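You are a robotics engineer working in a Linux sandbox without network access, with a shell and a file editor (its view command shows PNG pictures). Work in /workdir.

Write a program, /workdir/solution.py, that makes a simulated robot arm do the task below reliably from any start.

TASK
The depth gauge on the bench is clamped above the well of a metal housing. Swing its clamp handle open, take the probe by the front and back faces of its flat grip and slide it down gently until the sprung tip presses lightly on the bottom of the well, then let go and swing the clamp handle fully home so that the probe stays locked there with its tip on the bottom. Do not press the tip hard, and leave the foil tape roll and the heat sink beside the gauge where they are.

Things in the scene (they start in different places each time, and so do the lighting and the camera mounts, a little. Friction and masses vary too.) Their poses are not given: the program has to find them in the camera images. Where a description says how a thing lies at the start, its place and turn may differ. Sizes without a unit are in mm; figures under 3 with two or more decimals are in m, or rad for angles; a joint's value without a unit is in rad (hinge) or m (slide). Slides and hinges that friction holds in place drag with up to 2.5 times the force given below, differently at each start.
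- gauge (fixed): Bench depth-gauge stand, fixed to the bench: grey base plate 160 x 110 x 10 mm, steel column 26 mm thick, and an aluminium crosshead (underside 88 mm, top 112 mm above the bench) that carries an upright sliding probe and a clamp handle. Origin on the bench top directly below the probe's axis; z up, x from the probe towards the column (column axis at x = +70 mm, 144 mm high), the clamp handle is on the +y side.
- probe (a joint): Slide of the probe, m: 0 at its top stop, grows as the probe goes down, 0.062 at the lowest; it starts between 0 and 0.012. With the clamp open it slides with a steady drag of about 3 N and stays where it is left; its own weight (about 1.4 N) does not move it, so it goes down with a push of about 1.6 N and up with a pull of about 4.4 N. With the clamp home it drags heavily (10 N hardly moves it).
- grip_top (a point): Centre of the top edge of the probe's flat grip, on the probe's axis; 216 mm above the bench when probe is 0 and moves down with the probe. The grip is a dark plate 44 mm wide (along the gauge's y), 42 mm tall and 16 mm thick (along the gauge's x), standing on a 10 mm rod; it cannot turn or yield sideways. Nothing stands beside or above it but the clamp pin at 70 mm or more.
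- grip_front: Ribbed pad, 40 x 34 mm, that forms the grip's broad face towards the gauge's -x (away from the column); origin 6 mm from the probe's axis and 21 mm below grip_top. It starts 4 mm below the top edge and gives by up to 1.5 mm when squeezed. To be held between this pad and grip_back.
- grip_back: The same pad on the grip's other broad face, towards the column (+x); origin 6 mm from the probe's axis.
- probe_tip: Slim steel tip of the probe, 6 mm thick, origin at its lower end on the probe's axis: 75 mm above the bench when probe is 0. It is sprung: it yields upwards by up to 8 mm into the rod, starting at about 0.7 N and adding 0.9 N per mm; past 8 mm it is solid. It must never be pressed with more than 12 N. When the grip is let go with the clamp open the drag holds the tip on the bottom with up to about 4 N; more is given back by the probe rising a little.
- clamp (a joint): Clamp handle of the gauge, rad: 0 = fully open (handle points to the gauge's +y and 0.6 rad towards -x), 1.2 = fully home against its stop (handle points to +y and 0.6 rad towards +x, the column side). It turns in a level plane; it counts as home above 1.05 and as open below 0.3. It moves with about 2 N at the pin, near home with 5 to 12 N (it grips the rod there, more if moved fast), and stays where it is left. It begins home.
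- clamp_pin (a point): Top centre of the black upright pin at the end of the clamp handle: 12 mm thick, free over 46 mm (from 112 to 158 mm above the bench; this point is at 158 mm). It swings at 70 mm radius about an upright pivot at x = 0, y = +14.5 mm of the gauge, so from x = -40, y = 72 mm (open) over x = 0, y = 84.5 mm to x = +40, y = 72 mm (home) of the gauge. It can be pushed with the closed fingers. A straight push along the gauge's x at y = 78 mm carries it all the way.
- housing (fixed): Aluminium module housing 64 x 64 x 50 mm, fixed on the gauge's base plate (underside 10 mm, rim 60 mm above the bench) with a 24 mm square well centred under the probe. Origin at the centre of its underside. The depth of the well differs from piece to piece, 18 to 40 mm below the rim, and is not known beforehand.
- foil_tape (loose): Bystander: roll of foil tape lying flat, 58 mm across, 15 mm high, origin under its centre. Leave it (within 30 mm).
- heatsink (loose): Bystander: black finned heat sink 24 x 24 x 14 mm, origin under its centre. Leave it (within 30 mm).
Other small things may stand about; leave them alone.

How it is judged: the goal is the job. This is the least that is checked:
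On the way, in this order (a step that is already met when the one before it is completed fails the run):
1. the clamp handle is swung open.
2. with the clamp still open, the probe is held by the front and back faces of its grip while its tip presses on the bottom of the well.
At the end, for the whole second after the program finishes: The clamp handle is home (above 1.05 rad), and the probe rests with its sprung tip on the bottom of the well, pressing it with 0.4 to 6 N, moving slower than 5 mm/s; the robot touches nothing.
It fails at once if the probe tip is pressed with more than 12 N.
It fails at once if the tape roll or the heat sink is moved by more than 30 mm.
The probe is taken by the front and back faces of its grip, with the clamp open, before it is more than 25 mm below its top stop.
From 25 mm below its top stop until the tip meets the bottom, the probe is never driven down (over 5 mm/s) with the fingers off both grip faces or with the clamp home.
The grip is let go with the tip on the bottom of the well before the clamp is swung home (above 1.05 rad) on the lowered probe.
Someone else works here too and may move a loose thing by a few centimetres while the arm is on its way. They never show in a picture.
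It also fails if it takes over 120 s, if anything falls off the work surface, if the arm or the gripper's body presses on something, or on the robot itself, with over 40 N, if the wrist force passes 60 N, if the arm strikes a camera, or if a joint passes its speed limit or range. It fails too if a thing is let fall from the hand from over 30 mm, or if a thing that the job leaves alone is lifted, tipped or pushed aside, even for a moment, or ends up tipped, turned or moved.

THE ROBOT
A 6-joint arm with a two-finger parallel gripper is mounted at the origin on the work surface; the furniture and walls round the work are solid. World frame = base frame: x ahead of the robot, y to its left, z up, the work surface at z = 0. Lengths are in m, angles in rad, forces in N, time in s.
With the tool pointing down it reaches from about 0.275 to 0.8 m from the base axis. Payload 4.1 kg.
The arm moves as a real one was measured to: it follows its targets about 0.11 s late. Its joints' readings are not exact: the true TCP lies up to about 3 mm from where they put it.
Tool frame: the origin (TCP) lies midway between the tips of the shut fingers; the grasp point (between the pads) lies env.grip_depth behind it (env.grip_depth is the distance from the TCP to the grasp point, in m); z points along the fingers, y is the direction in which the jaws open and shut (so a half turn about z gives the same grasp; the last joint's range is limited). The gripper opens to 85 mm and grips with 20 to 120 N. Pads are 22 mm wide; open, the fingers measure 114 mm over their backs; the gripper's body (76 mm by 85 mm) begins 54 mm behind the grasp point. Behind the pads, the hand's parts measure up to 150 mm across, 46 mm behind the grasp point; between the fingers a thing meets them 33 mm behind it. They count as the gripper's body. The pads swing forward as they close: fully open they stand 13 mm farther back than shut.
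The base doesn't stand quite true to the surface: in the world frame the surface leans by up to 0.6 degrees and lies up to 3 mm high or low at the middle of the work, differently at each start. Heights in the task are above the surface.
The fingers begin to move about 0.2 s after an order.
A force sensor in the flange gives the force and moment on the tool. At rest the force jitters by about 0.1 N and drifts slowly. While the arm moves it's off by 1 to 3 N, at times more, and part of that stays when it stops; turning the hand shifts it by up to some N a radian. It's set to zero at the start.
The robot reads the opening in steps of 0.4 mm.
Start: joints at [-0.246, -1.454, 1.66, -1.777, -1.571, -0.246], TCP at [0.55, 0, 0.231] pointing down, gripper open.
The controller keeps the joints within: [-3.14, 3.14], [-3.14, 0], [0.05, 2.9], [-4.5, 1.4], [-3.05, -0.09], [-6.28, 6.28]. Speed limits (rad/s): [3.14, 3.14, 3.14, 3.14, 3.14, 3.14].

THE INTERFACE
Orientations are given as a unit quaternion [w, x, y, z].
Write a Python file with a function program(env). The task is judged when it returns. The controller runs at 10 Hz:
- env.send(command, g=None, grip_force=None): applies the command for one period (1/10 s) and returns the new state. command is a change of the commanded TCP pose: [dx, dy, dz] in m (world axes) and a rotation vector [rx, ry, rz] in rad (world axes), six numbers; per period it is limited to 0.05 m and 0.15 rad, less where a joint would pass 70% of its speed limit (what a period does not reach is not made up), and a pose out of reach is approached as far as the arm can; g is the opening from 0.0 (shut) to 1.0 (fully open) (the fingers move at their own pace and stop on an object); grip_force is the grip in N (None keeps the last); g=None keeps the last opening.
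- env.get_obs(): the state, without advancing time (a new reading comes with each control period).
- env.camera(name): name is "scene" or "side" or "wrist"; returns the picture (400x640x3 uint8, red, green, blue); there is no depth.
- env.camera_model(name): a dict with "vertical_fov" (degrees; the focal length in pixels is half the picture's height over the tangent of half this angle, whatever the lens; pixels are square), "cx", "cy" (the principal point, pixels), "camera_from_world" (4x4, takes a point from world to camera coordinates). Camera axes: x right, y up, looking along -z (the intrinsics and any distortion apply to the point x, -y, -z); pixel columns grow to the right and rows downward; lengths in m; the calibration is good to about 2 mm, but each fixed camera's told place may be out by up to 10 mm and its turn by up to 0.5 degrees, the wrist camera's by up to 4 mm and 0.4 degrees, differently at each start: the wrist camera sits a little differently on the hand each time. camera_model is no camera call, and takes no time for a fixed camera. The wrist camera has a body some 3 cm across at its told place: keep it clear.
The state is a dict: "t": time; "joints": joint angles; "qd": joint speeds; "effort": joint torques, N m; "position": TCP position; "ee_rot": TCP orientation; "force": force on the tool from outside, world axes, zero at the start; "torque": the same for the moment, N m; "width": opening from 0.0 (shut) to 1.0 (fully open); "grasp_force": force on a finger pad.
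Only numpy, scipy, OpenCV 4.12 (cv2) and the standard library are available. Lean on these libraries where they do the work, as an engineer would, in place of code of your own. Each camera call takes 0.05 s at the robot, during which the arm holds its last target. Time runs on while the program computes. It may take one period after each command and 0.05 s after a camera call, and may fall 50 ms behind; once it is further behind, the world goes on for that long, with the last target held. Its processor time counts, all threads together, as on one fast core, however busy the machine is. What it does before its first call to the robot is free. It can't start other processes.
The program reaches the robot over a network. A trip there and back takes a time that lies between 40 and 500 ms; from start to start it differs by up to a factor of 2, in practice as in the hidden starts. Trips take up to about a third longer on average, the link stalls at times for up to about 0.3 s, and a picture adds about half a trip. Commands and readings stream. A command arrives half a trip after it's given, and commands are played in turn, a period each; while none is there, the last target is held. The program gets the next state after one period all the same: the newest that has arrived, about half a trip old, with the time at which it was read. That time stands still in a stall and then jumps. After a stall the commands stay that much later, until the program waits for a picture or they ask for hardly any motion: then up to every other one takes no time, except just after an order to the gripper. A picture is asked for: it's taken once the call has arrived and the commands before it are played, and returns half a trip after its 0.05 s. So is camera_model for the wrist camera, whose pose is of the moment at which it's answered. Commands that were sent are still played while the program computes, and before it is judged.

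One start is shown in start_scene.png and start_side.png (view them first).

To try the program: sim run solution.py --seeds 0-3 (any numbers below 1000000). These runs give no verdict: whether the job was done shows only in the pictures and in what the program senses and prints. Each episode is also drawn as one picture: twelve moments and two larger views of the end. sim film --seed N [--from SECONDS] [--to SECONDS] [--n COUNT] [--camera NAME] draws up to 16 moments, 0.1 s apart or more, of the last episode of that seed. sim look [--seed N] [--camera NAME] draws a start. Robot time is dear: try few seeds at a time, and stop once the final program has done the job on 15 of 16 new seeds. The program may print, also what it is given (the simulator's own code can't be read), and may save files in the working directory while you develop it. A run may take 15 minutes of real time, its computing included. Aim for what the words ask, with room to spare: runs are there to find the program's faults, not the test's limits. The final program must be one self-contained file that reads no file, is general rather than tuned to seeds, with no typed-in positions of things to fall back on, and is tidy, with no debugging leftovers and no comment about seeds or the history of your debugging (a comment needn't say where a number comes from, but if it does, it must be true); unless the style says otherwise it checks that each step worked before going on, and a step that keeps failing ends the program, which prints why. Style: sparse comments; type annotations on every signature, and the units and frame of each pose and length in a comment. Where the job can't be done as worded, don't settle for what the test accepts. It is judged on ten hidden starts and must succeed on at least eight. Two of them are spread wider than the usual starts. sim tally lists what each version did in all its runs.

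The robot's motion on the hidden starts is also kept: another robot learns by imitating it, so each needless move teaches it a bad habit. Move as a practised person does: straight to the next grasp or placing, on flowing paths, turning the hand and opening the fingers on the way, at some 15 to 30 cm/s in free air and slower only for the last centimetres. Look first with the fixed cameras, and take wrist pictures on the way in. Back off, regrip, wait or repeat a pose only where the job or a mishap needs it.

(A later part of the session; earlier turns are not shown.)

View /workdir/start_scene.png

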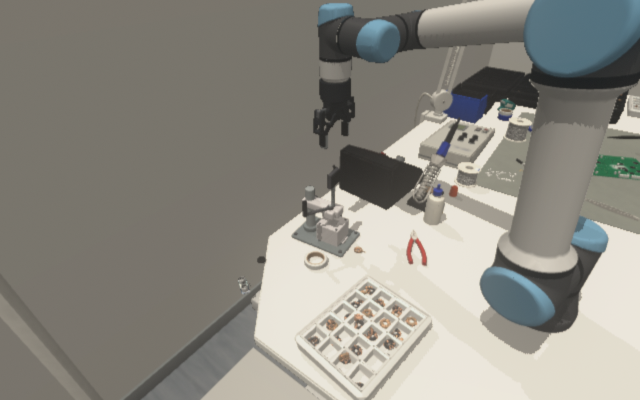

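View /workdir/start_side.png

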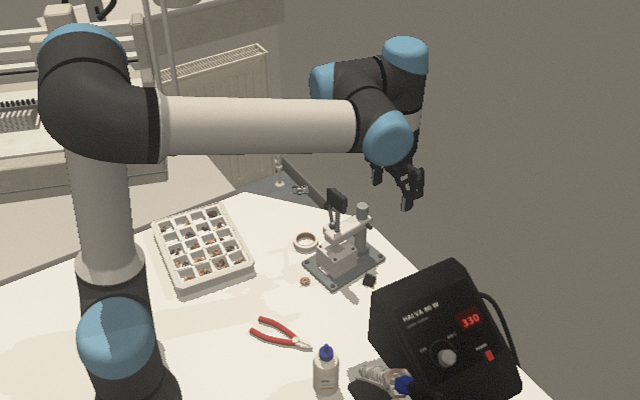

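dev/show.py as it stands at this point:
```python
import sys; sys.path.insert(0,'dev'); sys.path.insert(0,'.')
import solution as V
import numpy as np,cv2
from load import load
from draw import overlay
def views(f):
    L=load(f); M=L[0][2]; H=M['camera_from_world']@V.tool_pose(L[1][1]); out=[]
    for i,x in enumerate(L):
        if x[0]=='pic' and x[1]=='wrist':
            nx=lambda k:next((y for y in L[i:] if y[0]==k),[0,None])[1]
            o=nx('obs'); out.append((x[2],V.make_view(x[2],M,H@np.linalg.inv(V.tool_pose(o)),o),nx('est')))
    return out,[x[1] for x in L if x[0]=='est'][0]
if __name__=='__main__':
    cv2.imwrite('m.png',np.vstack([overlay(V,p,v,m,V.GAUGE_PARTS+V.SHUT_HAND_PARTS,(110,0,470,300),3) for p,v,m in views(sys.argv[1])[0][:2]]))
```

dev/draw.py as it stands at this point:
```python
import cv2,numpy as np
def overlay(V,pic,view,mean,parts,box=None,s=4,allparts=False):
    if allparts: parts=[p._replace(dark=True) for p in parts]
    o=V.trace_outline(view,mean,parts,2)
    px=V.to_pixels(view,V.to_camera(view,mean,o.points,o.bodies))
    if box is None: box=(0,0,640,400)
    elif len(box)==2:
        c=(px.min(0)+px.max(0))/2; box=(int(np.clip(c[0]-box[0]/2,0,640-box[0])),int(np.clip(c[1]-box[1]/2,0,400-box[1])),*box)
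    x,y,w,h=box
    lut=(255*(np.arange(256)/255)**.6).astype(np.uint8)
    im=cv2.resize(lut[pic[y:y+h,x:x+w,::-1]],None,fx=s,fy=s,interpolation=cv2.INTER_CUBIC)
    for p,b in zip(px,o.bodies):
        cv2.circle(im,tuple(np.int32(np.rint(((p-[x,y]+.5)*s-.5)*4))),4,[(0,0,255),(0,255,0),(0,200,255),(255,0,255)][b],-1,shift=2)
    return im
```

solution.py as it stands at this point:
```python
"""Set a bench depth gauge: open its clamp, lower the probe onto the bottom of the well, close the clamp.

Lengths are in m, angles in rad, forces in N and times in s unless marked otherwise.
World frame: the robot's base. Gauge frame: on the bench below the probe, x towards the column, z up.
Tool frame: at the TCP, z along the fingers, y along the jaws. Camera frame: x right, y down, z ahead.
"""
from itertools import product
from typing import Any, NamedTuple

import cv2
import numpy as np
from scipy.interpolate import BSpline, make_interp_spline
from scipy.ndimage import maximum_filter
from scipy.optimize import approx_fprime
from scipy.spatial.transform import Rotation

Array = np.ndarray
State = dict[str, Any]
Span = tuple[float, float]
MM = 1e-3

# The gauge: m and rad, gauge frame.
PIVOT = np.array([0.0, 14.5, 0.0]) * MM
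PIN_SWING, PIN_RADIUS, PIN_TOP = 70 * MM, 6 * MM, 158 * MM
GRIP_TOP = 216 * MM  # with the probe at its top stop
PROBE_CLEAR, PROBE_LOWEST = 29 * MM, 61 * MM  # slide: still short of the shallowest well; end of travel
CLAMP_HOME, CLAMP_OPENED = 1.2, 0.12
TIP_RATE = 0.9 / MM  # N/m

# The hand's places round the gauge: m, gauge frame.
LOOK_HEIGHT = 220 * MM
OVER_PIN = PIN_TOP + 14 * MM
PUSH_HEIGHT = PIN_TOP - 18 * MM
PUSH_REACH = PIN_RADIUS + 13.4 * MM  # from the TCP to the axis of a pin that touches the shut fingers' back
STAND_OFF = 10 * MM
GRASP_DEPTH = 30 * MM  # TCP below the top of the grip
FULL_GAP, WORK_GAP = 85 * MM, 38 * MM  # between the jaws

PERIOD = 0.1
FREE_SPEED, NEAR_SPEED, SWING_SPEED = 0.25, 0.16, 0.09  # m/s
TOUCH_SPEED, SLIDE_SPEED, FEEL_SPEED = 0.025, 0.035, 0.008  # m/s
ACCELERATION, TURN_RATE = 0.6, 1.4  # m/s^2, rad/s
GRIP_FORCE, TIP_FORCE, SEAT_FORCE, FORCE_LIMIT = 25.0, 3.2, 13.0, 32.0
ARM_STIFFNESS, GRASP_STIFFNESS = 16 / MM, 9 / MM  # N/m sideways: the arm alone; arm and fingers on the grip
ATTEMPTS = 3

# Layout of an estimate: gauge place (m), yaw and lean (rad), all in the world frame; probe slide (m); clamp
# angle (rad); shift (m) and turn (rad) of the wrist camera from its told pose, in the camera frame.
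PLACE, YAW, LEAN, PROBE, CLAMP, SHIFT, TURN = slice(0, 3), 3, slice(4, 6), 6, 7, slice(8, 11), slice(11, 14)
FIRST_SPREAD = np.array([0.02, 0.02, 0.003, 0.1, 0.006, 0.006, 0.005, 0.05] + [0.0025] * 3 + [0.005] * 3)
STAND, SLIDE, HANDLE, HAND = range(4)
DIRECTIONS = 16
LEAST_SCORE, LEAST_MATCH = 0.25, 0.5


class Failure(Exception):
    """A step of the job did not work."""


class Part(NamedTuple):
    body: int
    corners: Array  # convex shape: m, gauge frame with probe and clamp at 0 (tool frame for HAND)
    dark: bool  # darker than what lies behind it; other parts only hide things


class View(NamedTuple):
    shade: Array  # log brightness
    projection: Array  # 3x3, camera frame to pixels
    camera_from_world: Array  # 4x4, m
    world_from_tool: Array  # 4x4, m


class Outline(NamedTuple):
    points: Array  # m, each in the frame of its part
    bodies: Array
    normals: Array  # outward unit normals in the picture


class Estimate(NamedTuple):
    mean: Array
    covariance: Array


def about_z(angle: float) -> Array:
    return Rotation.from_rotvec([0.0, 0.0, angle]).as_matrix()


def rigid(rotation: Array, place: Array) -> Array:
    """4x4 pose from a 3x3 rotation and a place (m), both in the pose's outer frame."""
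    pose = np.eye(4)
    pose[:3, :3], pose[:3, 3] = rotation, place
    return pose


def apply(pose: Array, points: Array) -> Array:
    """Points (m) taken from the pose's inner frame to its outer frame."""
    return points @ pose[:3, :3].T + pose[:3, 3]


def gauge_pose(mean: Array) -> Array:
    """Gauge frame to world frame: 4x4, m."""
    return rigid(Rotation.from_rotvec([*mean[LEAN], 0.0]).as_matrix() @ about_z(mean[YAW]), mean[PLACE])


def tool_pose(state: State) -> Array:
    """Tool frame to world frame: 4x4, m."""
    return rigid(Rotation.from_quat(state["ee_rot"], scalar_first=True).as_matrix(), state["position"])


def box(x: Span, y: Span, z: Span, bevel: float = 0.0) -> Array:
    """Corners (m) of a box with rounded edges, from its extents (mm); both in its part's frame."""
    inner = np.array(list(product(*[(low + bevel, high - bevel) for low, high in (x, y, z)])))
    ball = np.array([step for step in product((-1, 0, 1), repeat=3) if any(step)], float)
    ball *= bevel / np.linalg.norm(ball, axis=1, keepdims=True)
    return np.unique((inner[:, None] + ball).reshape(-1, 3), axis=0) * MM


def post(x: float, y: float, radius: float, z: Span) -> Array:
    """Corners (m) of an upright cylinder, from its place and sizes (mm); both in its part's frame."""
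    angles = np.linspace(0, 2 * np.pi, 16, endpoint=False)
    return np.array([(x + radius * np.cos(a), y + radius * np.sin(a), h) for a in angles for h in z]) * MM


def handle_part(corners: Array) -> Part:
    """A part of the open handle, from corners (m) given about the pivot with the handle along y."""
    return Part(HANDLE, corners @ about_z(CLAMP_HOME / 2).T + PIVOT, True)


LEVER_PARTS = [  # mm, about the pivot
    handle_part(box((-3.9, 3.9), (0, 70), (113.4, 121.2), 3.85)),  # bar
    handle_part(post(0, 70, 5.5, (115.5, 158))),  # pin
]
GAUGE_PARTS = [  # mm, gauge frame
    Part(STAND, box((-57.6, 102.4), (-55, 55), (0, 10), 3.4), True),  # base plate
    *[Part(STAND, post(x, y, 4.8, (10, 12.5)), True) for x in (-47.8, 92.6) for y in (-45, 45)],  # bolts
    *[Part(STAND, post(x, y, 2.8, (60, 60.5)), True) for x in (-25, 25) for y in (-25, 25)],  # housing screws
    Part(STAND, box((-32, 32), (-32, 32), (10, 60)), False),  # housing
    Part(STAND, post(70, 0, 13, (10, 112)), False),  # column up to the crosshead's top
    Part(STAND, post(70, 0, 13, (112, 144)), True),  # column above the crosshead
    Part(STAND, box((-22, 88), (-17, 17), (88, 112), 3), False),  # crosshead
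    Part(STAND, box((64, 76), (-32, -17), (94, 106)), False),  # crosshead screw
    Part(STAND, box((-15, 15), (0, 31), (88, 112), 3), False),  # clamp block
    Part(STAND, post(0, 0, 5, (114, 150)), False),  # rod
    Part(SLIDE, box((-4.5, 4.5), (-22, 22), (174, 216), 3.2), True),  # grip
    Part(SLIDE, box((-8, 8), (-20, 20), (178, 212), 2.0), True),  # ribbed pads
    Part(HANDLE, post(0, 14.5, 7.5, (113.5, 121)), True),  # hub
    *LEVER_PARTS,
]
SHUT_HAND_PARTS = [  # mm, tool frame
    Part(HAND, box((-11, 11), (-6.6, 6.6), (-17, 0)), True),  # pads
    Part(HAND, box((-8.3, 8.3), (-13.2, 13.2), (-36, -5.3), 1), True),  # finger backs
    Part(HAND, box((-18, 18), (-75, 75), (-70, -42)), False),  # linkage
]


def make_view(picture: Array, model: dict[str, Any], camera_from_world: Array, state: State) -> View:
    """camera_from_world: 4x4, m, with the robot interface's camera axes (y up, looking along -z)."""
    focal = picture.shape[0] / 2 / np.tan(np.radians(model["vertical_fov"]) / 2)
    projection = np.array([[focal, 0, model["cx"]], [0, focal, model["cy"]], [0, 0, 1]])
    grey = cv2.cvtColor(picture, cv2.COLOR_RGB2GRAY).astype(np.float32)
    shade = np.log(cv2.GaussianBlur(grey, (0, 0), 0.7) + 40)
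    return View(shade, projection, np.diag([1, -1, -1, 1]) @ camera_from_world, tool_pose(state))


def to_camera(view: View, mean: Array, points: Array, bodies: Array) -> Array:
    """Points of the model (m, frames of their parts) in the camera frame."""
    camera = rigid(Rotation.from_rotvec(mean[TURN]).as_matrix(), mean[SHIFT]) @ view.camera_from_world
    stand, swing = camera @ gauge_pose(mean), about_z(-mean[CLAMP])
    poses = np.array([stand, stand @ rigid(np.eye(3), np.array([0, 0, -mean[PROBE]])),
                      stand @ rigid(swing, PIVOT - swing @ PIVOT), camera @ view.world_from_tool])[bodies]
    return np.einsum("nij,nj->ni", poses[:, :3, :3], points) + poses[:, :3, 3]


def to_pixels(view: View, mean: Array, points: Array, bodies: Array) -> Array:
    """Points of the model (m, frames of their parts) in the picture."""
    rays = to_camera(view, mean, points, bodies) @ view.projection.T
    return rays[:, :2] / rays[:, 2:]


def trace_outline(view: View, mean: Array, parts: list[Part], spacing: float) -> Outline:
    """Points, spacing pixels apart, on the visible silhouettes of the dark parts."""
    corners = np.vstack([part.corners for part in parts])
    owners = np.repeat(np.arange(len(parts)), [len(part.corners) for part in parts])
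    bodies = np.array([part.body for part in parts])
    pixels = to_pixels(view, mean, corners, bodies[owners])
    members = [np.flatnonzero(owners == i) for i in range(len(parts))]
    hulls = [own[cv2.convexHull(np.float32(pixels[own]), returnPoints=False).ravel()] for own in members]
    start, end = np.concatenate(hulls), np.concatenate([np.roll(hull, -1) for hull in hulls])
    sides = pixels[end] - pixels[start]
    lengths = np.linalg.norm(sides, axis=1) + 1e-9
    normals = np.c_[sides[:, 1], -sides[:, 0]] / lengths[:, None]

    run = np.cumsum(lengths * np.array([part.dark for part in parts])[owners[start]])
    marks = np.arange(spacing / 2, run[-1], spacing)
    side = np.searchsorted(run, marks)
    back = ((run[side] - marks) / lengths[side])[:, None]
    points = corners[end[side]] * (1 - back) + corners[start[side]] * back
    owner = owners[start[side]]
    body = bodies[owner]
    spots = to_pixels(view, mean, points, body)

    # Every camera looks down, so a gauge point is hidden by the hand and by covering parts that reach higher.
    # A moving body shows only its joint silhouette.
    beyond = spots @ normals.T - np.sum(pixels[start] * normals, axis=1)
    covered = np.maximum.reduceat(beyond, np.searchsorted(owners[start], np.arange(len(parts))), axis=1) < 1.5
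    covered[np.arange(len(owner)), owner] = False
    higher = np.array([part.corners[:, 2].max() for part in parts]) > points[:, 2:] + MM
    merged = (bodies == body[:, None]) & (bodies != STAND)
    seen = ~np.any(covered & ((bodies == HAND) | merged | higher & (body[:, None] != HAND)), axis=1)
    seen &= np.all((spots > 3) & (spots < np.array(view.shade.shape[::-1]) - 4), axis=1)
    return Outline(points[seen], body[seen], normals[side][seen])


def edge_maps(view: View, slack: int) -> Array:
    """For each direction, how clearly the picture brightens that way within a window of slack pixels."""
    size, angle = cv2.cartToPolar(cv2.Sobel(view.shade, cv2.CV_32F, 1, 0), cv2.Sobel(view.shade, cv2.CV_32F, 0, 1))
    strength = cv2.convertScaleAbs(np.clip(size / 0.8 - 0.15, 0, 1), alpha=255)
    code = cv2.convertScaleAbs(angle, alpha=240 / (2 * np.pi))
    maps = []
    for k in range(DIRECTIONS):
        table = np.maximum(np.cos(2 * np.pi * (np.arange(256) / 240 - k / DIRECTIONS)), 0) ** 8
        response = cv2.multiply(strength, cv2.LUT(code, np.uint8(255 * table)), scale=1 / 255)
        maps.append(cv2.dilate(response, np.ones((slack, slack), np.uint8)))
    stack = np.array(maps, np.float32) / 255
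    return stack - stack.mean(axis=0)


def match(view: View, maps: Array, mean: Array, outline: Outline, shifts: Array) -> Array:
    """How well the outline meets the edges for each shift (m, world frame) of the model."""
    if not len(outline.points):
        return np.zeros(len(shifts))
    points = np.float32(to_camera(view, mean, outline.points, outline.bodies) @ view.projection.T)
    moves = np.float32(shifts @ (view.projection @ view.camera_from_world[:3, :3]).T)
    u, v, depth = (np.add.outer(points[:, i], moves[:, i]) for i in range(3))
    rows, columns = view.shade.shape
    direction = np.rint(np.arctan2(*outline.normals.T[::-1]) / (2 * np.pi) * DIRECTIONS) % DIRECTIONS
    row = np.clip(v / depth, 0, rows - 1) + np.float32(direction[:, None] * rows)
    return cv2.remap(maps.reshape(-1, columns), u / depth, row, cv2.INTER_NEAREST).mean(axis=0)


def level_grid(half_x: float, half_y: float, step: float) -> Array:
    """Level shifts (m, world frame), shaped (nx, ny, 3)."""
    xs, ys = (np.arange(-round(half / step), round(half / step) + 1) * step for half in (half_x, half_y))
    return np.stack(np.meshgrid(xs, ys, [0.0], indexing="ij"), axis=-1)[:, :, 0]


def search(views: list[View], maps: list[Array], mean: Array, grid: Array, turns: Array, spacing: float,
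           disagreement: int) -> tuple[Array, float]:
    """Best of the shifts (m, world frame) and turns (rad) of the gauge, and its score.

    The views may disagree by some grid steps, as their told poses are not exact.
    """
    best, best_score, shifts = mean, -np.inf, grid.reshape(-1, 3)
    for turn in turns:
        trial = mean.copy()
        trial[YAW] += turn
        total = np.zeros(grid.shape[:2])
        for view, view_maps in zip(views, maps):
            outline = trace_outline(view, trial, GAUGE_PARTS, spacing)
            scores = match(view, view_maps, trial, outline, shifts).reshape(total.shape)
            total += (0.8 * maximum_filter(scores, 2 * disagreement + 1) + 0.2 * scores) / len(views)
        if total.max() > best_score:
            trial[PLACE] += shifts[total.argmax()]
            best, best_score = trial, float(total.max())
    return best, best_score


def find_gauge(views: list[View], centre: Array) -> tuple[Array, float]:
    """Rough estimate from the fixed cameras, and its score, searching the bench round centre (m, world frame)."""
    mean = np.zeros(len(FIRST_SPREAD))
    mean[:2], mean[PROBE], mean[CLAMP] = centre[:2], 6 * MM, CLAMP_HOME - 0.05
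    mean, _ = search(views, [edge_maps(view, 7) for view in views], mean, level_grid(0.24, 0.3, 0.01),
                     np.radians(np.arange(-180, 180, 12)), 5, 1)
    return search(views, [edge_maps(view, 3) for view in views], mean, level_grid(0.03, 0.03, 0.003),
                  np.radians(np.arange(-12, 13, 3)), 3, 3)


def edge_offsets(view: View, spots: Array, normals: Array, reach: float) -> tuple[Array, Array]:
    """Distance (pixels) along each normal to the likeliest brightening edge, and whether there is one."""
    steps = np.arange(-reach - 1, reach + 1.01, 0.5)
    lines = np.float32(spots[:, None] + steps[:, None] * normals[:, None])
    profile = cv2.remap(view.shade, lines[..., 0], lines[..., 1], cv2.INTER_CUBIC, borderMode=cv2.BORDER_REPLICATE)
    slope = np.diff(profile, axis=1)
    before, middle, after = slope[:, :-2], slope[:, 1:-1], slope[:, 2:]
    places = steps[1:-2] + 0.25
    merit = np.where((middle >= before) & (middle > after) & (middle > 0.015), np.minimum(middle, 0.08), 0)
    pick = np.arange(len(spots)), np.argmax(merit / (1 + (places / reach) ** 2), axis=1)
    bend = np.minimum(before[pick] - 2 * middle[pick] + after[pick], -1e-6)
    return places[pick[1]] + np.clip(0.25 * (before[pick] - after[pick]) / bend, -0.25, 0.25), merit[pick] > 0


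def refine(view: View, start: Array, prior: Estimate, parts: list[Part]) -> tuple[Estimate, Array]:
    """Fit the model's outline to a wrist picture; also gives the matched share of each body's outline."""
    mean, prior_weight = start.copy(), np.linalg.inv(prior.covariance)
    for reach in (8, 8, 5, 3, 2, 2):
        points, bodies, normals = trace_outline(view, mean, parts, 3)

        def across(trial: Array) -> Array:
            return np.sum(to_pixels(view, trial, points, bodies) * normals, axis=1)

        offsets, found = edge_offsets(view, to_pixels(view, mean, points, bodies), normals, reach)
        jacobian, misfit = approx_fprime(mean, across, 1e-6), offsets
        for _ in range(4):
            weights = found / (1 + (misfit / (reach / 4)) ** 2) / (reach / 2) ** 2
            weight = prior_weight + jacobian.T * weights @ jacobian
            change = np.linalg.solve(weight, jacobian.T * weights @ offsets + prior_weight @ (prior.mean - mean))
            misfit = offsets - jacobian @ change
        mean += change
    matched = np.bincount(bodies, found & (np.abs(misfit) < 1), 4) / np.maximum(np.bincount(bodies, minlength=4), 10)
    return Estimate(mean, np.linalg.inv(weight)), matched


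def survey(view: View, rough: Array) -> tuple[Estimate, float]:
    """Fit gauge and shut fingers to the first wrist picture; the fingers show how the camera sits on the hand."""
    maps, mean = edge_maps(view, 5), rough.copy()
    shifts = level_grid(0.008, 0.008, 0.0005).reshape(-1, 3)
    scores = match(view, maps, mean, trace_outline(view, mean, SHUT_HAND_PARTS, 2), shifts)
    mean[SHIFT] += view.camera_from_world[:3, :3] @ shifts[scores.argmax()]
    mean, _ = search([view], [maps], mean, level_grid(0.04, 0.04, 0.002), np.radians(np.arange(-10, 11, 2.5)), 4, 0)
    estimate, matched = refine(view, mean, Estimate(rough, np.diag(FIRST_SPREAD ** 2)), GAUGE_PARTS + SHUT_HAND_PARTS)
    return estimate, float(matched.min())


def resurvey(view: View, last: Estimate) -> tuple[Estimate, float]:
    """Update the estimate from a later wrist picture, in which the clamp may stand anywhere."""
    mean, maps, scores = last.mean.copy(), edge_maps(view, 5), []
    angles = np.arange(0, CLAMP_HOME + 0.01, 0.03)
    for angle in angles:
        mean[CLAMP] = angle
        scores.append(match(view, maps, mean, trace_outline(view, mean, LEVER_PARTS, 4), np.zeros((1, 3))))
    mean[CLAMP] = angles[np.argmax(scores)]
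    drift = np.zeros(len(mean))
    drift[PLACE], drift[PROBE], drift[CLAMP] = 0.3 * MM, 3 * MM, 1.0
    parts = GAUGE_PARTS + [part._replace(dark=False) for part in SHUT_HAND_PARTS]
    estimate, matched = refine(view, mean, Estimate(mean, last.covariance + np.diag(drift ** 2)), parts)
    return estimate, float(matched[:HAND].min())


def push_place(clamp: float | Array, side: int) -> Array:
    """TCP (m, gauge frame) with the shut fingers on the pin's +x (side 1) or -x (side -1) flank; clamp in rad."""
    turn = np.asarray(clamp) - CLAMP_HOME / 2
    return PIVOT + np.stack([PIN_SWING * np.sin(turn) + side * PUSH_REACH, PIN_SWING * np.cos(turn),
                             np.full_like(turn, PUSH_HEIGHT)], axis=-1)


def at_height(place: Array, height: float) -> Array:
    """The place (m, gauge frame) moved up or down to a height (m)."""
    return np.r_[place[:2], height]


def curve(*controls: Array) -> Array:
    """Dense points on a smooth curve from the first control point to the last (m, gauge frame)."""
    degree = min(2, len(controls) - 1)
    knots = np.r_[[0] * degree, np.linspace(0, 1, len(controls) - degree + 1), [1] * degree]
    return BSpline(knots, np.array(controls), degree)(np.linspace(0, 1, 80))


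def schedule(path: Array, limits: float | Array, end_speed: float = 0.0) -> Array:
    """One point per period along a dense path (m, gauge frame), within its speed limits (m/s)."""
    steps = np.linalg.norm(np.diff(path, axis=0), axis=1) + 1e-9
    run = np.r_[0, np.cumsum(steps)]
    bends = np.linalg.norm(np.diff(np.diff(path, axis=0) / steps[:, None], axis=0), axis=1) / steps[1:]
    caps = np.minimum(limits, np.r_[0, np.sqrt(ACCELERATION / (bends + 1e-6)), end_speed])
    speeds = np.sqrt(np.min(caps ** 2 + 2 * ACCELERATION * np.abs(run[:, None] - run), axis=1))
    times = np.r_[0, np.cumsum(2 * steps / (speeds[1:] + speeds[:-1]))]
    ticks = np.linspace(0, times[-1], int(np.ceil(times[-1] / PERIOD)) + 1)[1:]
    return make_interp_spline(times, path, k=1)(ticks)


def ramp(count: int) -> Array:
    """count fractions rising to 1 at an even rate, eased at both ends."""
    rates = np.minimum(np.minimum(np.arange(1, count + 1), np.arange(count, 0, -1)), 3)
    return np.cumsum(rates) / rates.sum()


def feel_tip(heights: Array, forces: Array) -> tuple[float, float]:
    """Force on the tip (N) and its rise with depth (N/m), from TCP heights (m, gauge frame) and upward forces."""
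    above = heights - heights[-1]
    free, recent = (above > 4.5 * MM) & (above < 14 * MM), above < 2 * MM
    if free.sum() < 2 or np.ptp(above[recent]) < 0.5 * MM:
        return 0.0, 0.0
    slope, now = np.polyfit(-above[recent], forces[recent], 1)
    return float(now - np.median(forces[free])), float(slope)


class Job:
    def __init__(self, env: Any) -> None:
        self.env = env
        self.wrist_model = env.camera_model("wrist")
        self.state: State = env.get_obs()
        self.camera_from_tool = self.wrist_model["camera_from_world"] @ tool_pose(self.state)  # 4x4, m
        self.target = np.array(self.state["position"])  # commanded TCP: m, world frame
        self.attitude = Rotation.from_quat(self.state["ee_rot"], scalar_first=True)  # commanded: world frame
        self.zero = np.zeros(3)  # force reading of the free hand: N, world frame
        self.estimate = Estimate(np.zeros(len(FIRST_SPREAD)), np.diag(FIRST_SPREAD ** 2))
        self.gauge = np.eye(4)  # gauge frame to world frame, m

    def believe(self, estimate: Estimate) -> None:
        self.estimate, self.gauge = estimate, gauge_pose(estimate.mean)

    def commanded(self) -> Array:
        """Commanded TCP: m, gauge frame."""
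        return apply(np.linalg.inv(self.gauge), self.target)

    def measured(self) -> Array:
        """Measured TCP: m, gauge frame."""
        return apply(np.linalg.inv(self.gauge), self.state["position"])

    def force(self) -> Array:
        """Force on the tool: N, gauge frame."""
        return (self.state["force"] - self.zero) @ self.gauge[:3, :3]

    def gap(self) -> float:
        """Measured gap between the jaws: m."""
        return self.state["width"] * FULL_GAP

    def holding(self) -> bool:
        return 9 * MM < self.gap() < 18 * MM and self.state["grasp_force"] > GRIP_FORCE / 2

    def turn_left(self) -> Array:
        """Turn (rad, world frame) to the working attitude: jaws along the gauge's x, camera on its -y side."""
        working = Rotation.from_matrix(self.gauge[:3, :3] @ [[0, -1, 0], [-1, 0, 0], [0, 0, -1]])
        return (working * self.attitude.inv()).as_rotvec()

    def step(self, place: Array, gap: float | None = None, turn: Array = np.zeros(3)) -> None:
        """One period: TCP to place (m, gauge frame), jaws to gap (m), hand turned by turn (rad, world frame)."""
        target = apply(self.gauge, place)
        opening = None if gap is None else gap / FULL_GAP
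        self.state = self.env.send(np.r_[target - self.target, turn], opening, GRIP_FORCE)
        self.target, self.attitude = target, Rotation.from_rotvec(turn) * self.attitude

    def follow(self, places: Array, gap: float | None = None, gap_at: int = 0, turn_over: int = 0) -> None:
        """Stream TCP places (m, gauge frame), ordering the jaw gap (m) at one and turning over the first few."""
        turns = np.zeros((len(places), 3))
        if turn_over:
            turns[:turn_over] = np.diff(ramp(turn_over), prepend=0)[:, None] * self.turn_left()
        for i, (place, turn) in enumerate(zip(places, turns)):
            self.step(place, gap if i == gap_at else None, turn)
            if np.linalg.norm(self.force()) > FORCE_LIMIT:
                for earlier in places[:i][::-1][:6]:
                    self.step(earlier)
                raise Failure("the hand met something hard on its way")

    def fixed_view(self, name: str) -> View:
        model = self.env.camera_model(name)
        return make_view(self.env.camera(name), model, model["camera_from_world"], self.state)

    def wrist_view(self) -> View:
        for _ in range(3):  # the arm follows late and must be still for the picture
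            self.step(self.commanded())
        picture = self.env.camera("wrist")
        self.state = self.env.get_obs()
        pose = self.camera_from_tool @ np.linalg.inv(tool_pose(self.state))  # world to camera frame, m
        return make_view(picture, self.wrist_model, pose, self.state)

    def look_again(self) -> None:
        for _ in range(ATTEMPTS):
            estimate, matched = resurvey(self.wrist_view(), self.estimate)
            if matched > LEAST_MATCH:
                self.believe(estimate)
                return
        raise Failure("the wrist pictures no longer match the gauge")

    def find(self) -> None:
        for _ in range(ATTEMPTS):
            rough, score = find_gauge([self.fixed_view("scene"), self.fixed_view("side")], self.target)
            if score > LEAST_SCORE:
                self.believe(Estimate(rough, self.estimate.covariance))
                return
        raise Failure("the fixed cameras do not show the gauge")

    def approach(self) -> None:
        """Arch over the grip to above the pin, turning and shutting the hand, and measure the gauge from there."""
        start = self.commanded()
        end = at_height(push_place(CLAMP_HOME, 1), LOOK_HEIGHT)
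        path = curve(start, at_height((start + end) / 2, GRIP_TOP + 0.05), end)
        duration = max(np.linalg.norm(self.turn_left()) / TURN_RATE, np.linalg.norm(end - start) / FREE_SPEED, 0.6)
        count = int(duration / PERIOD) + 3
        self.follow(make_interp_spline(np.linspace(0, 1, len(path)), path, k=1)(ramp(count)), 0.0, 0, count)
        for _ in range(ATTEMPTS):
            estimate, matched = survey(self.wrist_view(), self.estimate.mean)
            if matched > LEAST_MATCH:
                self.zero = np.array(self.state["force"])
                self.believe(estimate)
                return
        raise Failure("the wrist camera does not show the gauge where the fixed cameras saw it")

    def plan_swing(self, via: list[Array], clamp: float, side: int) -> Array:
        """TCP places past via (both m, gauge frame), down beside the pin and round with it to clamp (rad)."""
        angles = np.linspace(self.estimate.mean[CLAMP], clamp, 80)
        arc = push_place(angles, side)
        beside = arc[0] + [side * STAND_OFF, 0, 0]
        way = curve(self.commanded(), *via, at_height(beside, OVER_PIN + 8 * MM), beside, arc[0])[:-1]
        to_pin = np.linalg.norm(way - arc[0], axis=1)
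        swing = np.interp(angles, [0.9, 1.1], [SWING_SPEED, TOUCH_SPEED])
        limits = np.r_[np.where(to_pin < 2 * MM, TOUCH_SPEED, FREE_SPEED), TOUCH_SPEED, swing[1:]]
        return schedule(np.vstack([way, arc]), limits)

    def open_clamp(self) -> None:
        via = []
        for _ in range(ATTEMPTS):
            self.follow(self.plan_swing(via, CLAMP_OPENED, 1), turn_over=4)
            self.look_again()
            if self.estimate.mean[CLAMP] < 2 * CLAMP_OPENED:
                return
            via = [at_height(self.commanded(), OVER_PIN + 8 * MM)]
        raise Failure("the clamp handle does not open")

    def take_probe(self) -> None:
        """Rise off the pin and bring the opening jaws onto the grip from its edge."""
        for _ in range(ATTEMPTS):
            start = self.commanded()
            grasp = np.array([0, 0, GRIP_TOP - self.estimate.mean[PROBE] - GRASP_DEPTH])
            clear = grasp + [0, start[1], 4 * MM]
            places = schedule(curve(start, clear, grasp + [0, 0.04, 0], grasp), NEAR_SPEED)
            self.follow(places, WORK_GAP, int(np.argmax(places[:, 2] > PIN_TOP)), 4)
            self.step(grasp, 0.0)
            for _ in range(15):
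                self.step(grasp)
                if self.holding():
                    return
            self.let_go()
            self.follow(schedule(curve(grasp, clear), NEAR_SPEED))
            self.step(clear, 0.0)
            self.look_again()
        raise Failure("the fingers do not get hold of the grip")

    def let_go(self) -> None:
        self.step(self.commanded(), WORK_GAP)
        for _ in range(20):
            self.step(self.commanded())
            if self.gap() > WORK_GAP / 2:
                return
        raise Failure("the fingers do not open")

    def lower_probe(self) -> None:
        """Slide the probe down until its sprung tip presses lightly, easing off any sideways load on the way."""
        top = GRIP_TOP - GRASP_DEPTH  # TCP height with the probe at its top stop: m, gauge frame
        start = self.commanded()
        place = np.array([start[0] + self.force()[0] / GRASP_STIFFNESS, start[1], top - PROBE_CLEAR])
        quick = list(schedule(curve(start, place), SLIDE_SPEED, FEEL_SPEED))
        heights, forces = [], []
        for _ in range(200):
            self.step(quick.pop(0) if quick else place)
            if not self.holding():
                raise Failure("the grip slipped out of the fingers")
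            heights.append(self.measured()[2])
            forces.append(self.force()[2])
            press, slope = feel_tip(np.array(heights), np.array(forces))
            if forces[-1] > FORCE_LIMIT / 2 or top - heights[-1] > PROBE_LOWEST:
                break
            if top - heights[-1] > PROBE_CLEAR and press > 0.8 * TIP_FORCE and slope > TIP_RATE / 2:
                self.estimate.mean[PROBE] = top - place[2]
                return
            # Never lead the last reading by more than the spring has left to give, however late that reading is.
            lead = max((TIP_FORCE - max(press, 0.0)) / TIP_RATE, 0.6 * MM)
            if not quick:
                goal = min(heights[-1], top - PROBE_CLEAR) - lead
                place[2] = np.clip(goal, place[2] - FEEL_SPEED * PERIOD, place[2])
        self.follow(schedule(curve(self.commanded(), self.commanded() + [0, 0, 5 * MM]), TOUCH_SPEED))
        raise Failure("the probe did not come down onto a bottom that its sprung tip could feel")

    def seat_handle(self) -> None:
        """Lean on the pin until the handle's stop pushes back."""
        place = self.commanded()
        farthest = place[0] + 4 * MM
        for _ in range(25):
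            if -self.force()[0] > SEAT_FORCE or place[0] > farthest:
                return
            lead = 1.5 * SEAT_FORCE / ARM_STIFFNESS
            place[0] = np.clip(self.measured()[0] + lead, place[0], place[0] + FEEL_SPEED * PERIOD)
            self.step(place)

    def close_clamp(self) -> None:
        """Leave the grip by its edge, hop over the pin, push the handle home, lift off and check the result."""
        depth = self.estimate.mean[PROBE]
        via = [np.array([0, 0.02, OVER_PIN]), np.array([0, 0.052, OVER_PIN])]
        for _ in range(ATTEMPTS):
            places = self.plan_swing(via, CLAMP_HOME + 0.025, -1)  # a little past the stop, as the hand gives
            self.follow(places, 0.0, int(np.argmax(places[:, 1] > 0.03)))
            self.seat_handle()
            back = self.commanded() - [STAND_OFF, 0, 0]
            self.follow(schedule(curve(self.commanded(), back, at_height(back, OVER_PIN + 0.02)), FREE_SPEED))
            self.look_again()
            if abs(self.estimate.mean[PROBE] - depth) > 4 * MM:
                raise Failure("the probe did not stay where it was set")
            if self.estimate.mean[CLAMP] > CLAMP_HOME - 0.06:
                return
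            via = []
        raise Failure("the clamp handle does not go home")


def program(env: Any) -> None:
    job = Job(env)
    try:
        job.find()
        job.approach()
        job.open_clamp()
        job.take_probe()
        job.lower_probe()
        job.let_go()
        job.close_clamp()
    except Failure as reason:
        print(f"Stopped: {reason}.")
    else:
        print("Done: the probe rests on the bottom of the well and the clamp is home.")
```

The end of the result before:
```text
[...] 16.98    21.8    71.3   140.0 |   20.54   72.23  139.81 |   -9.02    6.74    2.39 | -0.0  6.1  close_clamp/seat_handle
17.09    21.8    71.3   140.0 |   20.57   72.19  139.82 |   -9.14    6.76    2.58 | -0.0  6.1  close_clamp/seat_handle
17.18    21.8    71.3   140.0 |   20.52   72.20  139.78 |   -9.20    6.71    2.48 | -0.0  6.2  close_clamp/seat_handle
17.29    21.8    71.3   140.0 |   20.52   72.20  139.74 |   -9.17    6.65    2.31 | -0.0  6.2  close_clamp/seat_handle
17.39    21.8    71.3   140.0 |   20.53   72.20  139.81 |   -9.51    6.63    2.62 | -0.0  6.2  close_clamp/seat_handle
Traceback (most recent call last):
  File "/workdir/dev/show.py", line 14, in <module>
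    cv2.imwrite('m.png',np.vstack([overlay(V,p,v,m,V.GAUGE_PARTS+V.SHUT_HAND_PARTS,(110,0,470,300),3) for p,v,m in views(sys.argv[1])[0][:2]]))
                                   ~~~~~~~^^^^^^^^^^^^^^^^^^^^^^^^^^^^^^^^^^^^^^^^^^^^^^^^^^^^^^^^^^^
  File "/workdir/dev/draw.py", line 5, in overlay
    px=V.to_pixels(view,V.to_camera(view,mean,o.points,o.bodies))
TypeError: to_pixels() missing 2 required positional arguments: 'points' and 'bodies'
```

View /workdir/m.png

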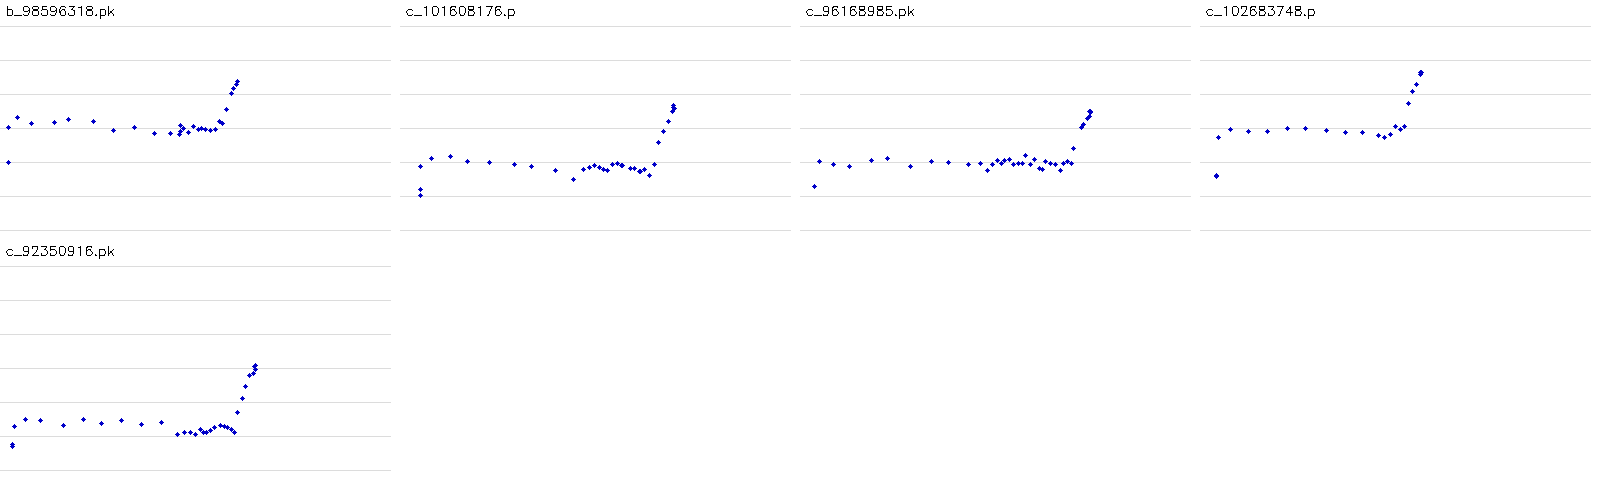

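```bash
cd /workdir; sed -i 's/px=V.to_pixels(view,V.to_camera(view,mean,o.points,o.bodies))/px=V.to_pixels(view,mean,o.points,o.bodies)/' dev/draw.py; python3 dev/show.py data/run_c_106551112.pkl
```

View /workdir/m.png

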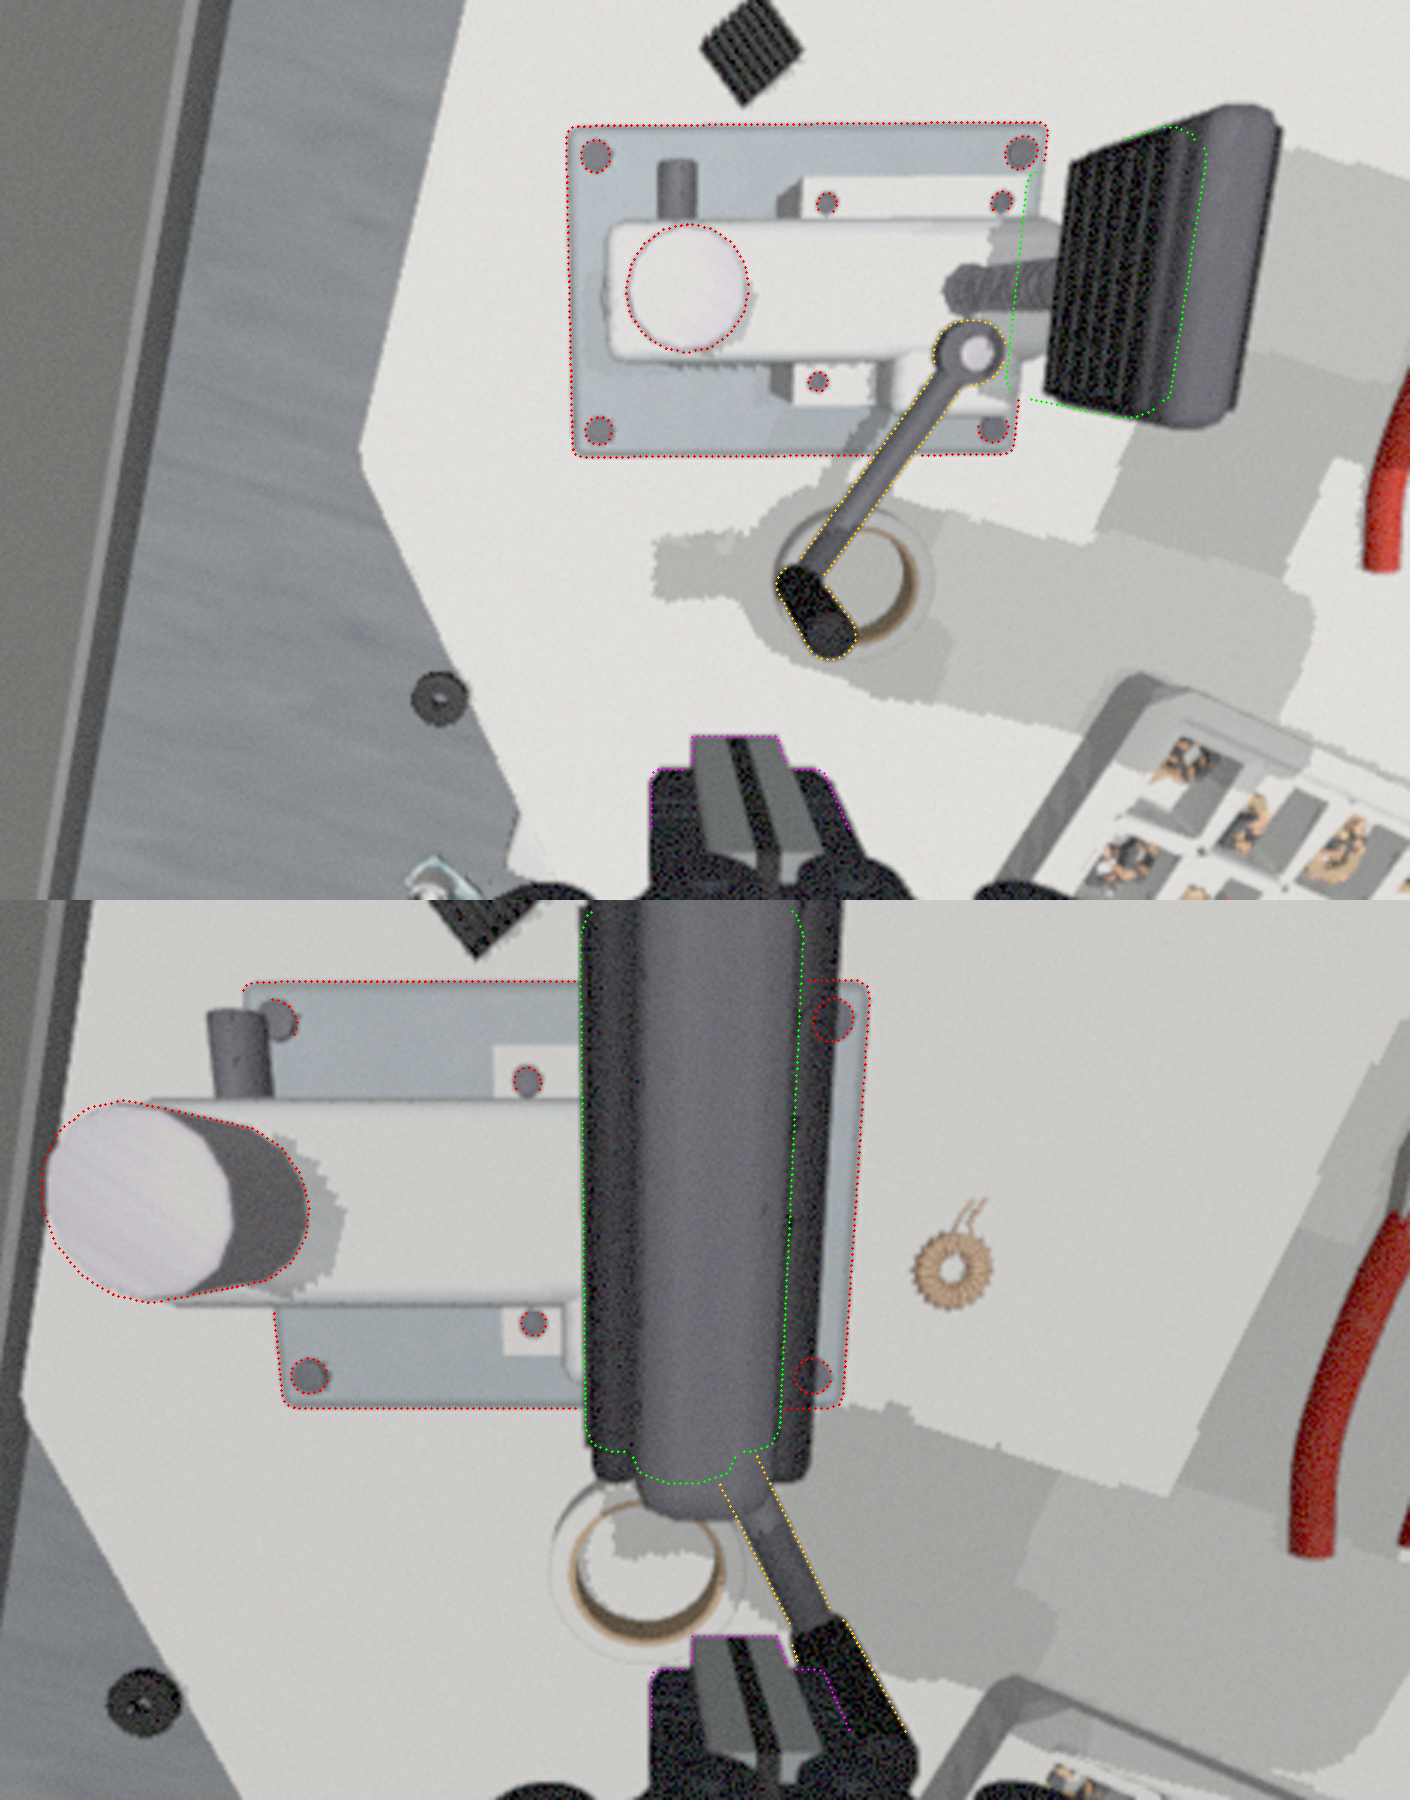

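```bash
cd /workdir; cat > dev/geo2.py <<'E'
import sys,pickle,glob,time,inspect; sys.path.insert(0,'dev'); sys.path.insert(0,'.')
import solution as V, numpy as np, cv2
from solution import *
from draw import overlay
from show import views as getviews
np.set_printoptions(precision=1,suppress=True,linewidth=220)
exec(inspect.getsource(V.trace_outline).replace('def trace_outline','def tr').replace('return Outline(points[seen], body[seen], normals[side][seen])','return start[side][seen],end[side][seen],back[seen],body[seen],normals[side][seen]'))
exec(inspect.getsource(V.box).replace('np.unique((inner[:, None] + ball).reshape(-1, 3), axis=0)','(inner[:, None] + ball).reshape(-1, 3)'))
g0=dict(pcx=22.4,pb=3.4,bx=70.2,by=45,br=4.8,bz=12.5,sx=25,sr=2.8,hr=7.5,barr=3.9,bz0=117.3,pz0=115.5,pr=5.5,gb=3.2,gx=4.5,gy=22,gpb=2,gpx=8,gpy=20,gp0=178,gp1=212,pad=6.6,fx=8.3,fy=13.2,fz=-5.3,px=80,py=55,foc=0,k1=0,cx=0,cy=0)
sig=dict(px=.15,py=.15,gpx=.15,gpy=.15,gy=.15,foc=10,k1=30)
for k in sys.argv[1:]: sig[k]=1e-4
keys=list(g0)
def parts(v,hand):
    g=type('G',(),dict(zip(keys,v)))
    return [Part(STAND, box((g.pcx-g.px,g.pcx+g.px), (-g.py, g.py), (0, 10), g.pb), True),
    *[Part(STAND, post(g.pcx+x*g.bx, y*g.by, g.br, (10, g.bz)), True) for x in (-1, 1) for y in (-1, 1)],
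    *[Part(STAND, post(x*g.sx, y*g.sx, g.sr, (60, 60.5)), True) for x in (-1, 1) for y in (-1,1)],
    *V.GAUGE_PARTS[9:16],
    Part(SLIDE, box((-g.gx, g.gx), (-g.gy, g.gy), (174, 216), g.gb),True),Part(SLIDE, box((-g.gpx, g.gpx), (-g.gpy, g.gpy), (g.gp0, g.gp1), g.gpb), True),
    handle_part(post(0, 0, g.hr, (113.5, 121))),
    handle_part(box((-g.barr,g.barr),(0,70),(g.bz0-g.barr,g.bz0+g.barr),g.barr-.05)),
    handle_part(post(0, 70, g.pr, (g.pz0, 158))),
    Part(HAND, box((-11, 11), (-g.pad, g.pad), (-17, 0)), hand),
    Part(HAND, box((-g.fx, g.fx), (-g.fy, g.fy), (-36, g.fz), 1), hand),
    Part(HAND, box((-18, 18), (-75, 75), (-70, -42)), False)]
gv=np.array([g0[k] for k in keys],float); ng=len(keys)
sets=[]
for f in sorted(glob.glob('data/run_[bc]_*.pkl')):
    vs,_=getviews(f)
    if len(vs)<3: continue
    x=np.r_[vs[0][2],vs[1][2][7],vs[2][2][6:8]]; sets.append([x,vs,f])
def mean(x,i):
    m=x[:14].copy()
    if i==1: m[7]=x[14]
    if i==2: m[6:8]=x[15:17]
    return m
def pix(v,m,p,b,g):
    c=to_camera(v,m,p,b); q=c[:,:2]/c[:,2:]; q=q*(1+g[-3]*1e-3*(q**2).sum(1,keepdims=True))
    return q*v.projection[0,0]*(1+g[-4]*1e-3)+v.projection[:2,2]+g[-2:]
SP=np.r_[FIRST_SPREAD,1,.1,1]; SP[11:14]=.01; N=17; n=ng+N*len(sets)
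pri=[s[0].copy() for s in sets]
for p in pri: p[[2,4,5,8,9,10,11,12,13]]=0
for reach in (6,5,4,3,3,2,2,2,2):
    Js=[];rs=[];fs=[]
    GG=[gv+1e-3*e for e in np.vstack([np.zeros(ng),np.eye(ng)])]
    C=[np.vstack([p.corners for p in parts(g,True)]) for g in GG]
    for k,(x,vs,_) in enumerate(sets):
        for i,(pic,v,_) in enumerate(vs):
            m=mean(x,i); a,b,t,bo,no=tr(v,m,parts(gv,i!=1),2)
            pt=lambda c:c[b]*(1-t)+c[a]*t
            ac=lambda m,c,g:np.sum(pix(v,m,pt(c),bo,g)*no,1)
            r,fo=edge_offsets(v,pix(v,m,pt(C[0]),bo,gv),no,reach)
            J=np.zeros((len(r),n)); a0=ac(m,C[0],gv)
            J[:,:ng]=np.array([(ac(m,c,g)-a0)/1e-3 for c,g in zip(C[1:],GG[1:])]).T
            J[:,ng+N*k:ng+N*k+N]=approx_fprime(x,lambda y:ac(mean(y,i),C[0],gv),1e-6)
            Js.append(J);rs.append(r);fs.append(fo)
    J=np.vstack(Js);r=np.concatenate(rs);fo=np.concatenate(fs)
    W0=np.concatenate([[1/sig.get(k,3)**2 for k in keys]]+[1/SP**2]*len(sets))
    d0=np.concatenate([np.array([g0[k] for k in keys])-gv]+[p-s[0] for p,s in zip(pri,sets)])
    e=r
    for _ in range(5):
        w=fo/(1+(e/(reach/4))**2)/(reach/2)**2; H=np.diag(W0)+J.T*w@J
        dx=np.linalg.solve(H,J.T*w@r+W0*d0); e=r-J@dx
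    gv+=dx[:ng]
    for k,s in enumerate(sets): s[0]=s[0]+dx[ng+N*k:ng+N*k+N]
print(np.median(abs(e[fo])))
sd=np.sqrt(np.diag(np.linalg.inv(H)))
for k,a,b in zip(keys,gv,sd): print(k,round(a,2),round(b,2),end=' | ')
print()
for x,vs,f in sets:
    d=apply(np.linalg.inv(gauge_pose(vs[1][2]))@gauge_pose(x),np.array([0,0,.195]))-[0,0,.195]
    print(f[9:20],x*1e3,'grip moves',(d*1e3).round(2).tolist())
E
python3 dev/geo2.py; python3 dev/geo2.py foc k1 cx cy
```

```text
0.162411372601085
pcx 21.81 0.08 | pb 3.94 0.17 | bx 70.24 0.09 | by 45.16 0.08 | br 4.91 0.06 | bz 11.44 0.58 | sx 25.05 0.05 | sr 2.97 0.05 | hr 7.55 0.06 | barr 3.85 0.02 | bz0 117.33 0.24 | pz0 116.21 0.63 | pr 5.52 0.04 | gb 3.1 0.21 | gx 4.9 0.11 | gy 21.89 0.06 | gpb 2.02 0.11 | gpx 8.25 0.02 | gpy 20.08 0.06 | gp0 178.35 0.32 | gp1 211.2 0.29 | pad 6.8 0.07 | fx 8.18 0.27 | fy 13.6 0.1 | fz -5.02 0.57 | px 80.18 0.06 | py 55.07 0.06 | foc 0.48 1.64 | k1 -7.81 2.39 | cx 0.72 0.38 | cy 1.88 0.77 | 
b_98596318. [ 510.3   75.8   -2.1  519.2   -1.5    7.7    2.1 1165.6   -1.8    2.5   -1.7    3.1   -1.8   -9.7  134.7   39.6 1200.4] grip moves [-0.68, 0.3, -0.55]
c_101608176 [ 487.9   80.7   -1.    47.1    4.9   -4.3    3.8 1156.2    1.2    4.5    2.2    4.7    3.8   -3.9  119.2   45.4 1200.9] grip moves [0.03, -1.21, 1.99]
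c_102683748 [ 508.3  135.9    1.  -235.5   -1.3    5.2    3.6 1166.     0.8   -0.4    1.3    4.7   -0.7  -11.9  122.5   37.1 1200.8] grip moves [-0.4, -0.65, 2.0]
c_92350916. [ 481.5   69.1   -2.5 -421.6    5.    -0.     3.2 1180.2    1.6   -1.8    1.1    3.1    2.1  -10.   125.9   42.9 1202.3] grip moves [-0.4, -0.33, 0.93]
c_96168985. [ 444.4   17.1   -2.4  167.     3.2  -10.     2.9 1145.5    1.8    1.9    0.1    4.6   -3.1   -8.   130.1   48.4 1199.7] grip moves [-0.16, -0.47, 1.01]
0.16615717603379715
pcx 21.88 0.08 | pb 3.98 0.16 | bx 70.25 0.08 | by 45.17 0.07 | br 4.9 0.06 | bz 11.4 0.57 | sx 25.07 0.05 | sr 2.97 0.05 | hr 7.52 0.06 | barr 3.85 0.02 | bz0 117.34 0.23 | pz0 116.0 0.61 | pr 5.51 0.04 | gb 3.09 0.21 | gx 4.89 0.11 | gy 21.87 0.06 | gpb 2.06 0.11 | gpx 8.27 0.02 | gpy 20.11 0.06 | gp0 178.55 0.32 | gp1 211.11 0.3 | pad 6.78 0.07 | fx 8.26 0.27 | fy 13.57 0.1 | fz -5.16 0.56 | px 80.19 0.05 | py 55.1 0.04 | foc -0.0 0.0 | k1 -0.0 0.0 | cx 0.0 0.0 | cy 0.0 0.0 | 
b_98596318. [ 510.2   75.8   -1.9  519.4   -1.5    8.5    2.3 1165.1   -1.7    2.5   -1.7   -2.    -0.3   -9.1  134.4   39.5 1199.8] grip moves [-0.64, 0.29, -0.37]
c_101608176 [ 487.8   80.8   -0.8   47.8    5.3   -3.3    4.  1156.4    1.4    4.5    2.1   -0.3    4.9   -2.9  118.8   45.3 1199.5] grip moves [0.13, -1.21, 2.16]
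c_102683748 [ 508.2  136.1    0.8 -235.3   -0.6    5.8    3.9 1165.3    0.8   -0.2    1.    -0.3    0.8  -11.2  122.2   37.  1199.7] grip moves [-0.39, -0.62, 1.86]
c_92350916. [ 481.5   69.2   -2.2 -420.5    6.     0.4    3.5 1179.6    1.8   -1.6    1.3   -1.4    3.2   -8.6  126.2   42.7 1202. ] grip moves [-0.26, -0.42, 1.2]
c_96168985. [ 444.3   17.3   -2.5  167.6    3.8   -9.1    3.2 1144.8    2.     2.1   -0.1    0.1   -1.9   -6.8  129.8   48.4 1199.1] grip moves [-0.1, -0.41, 0.94]
```

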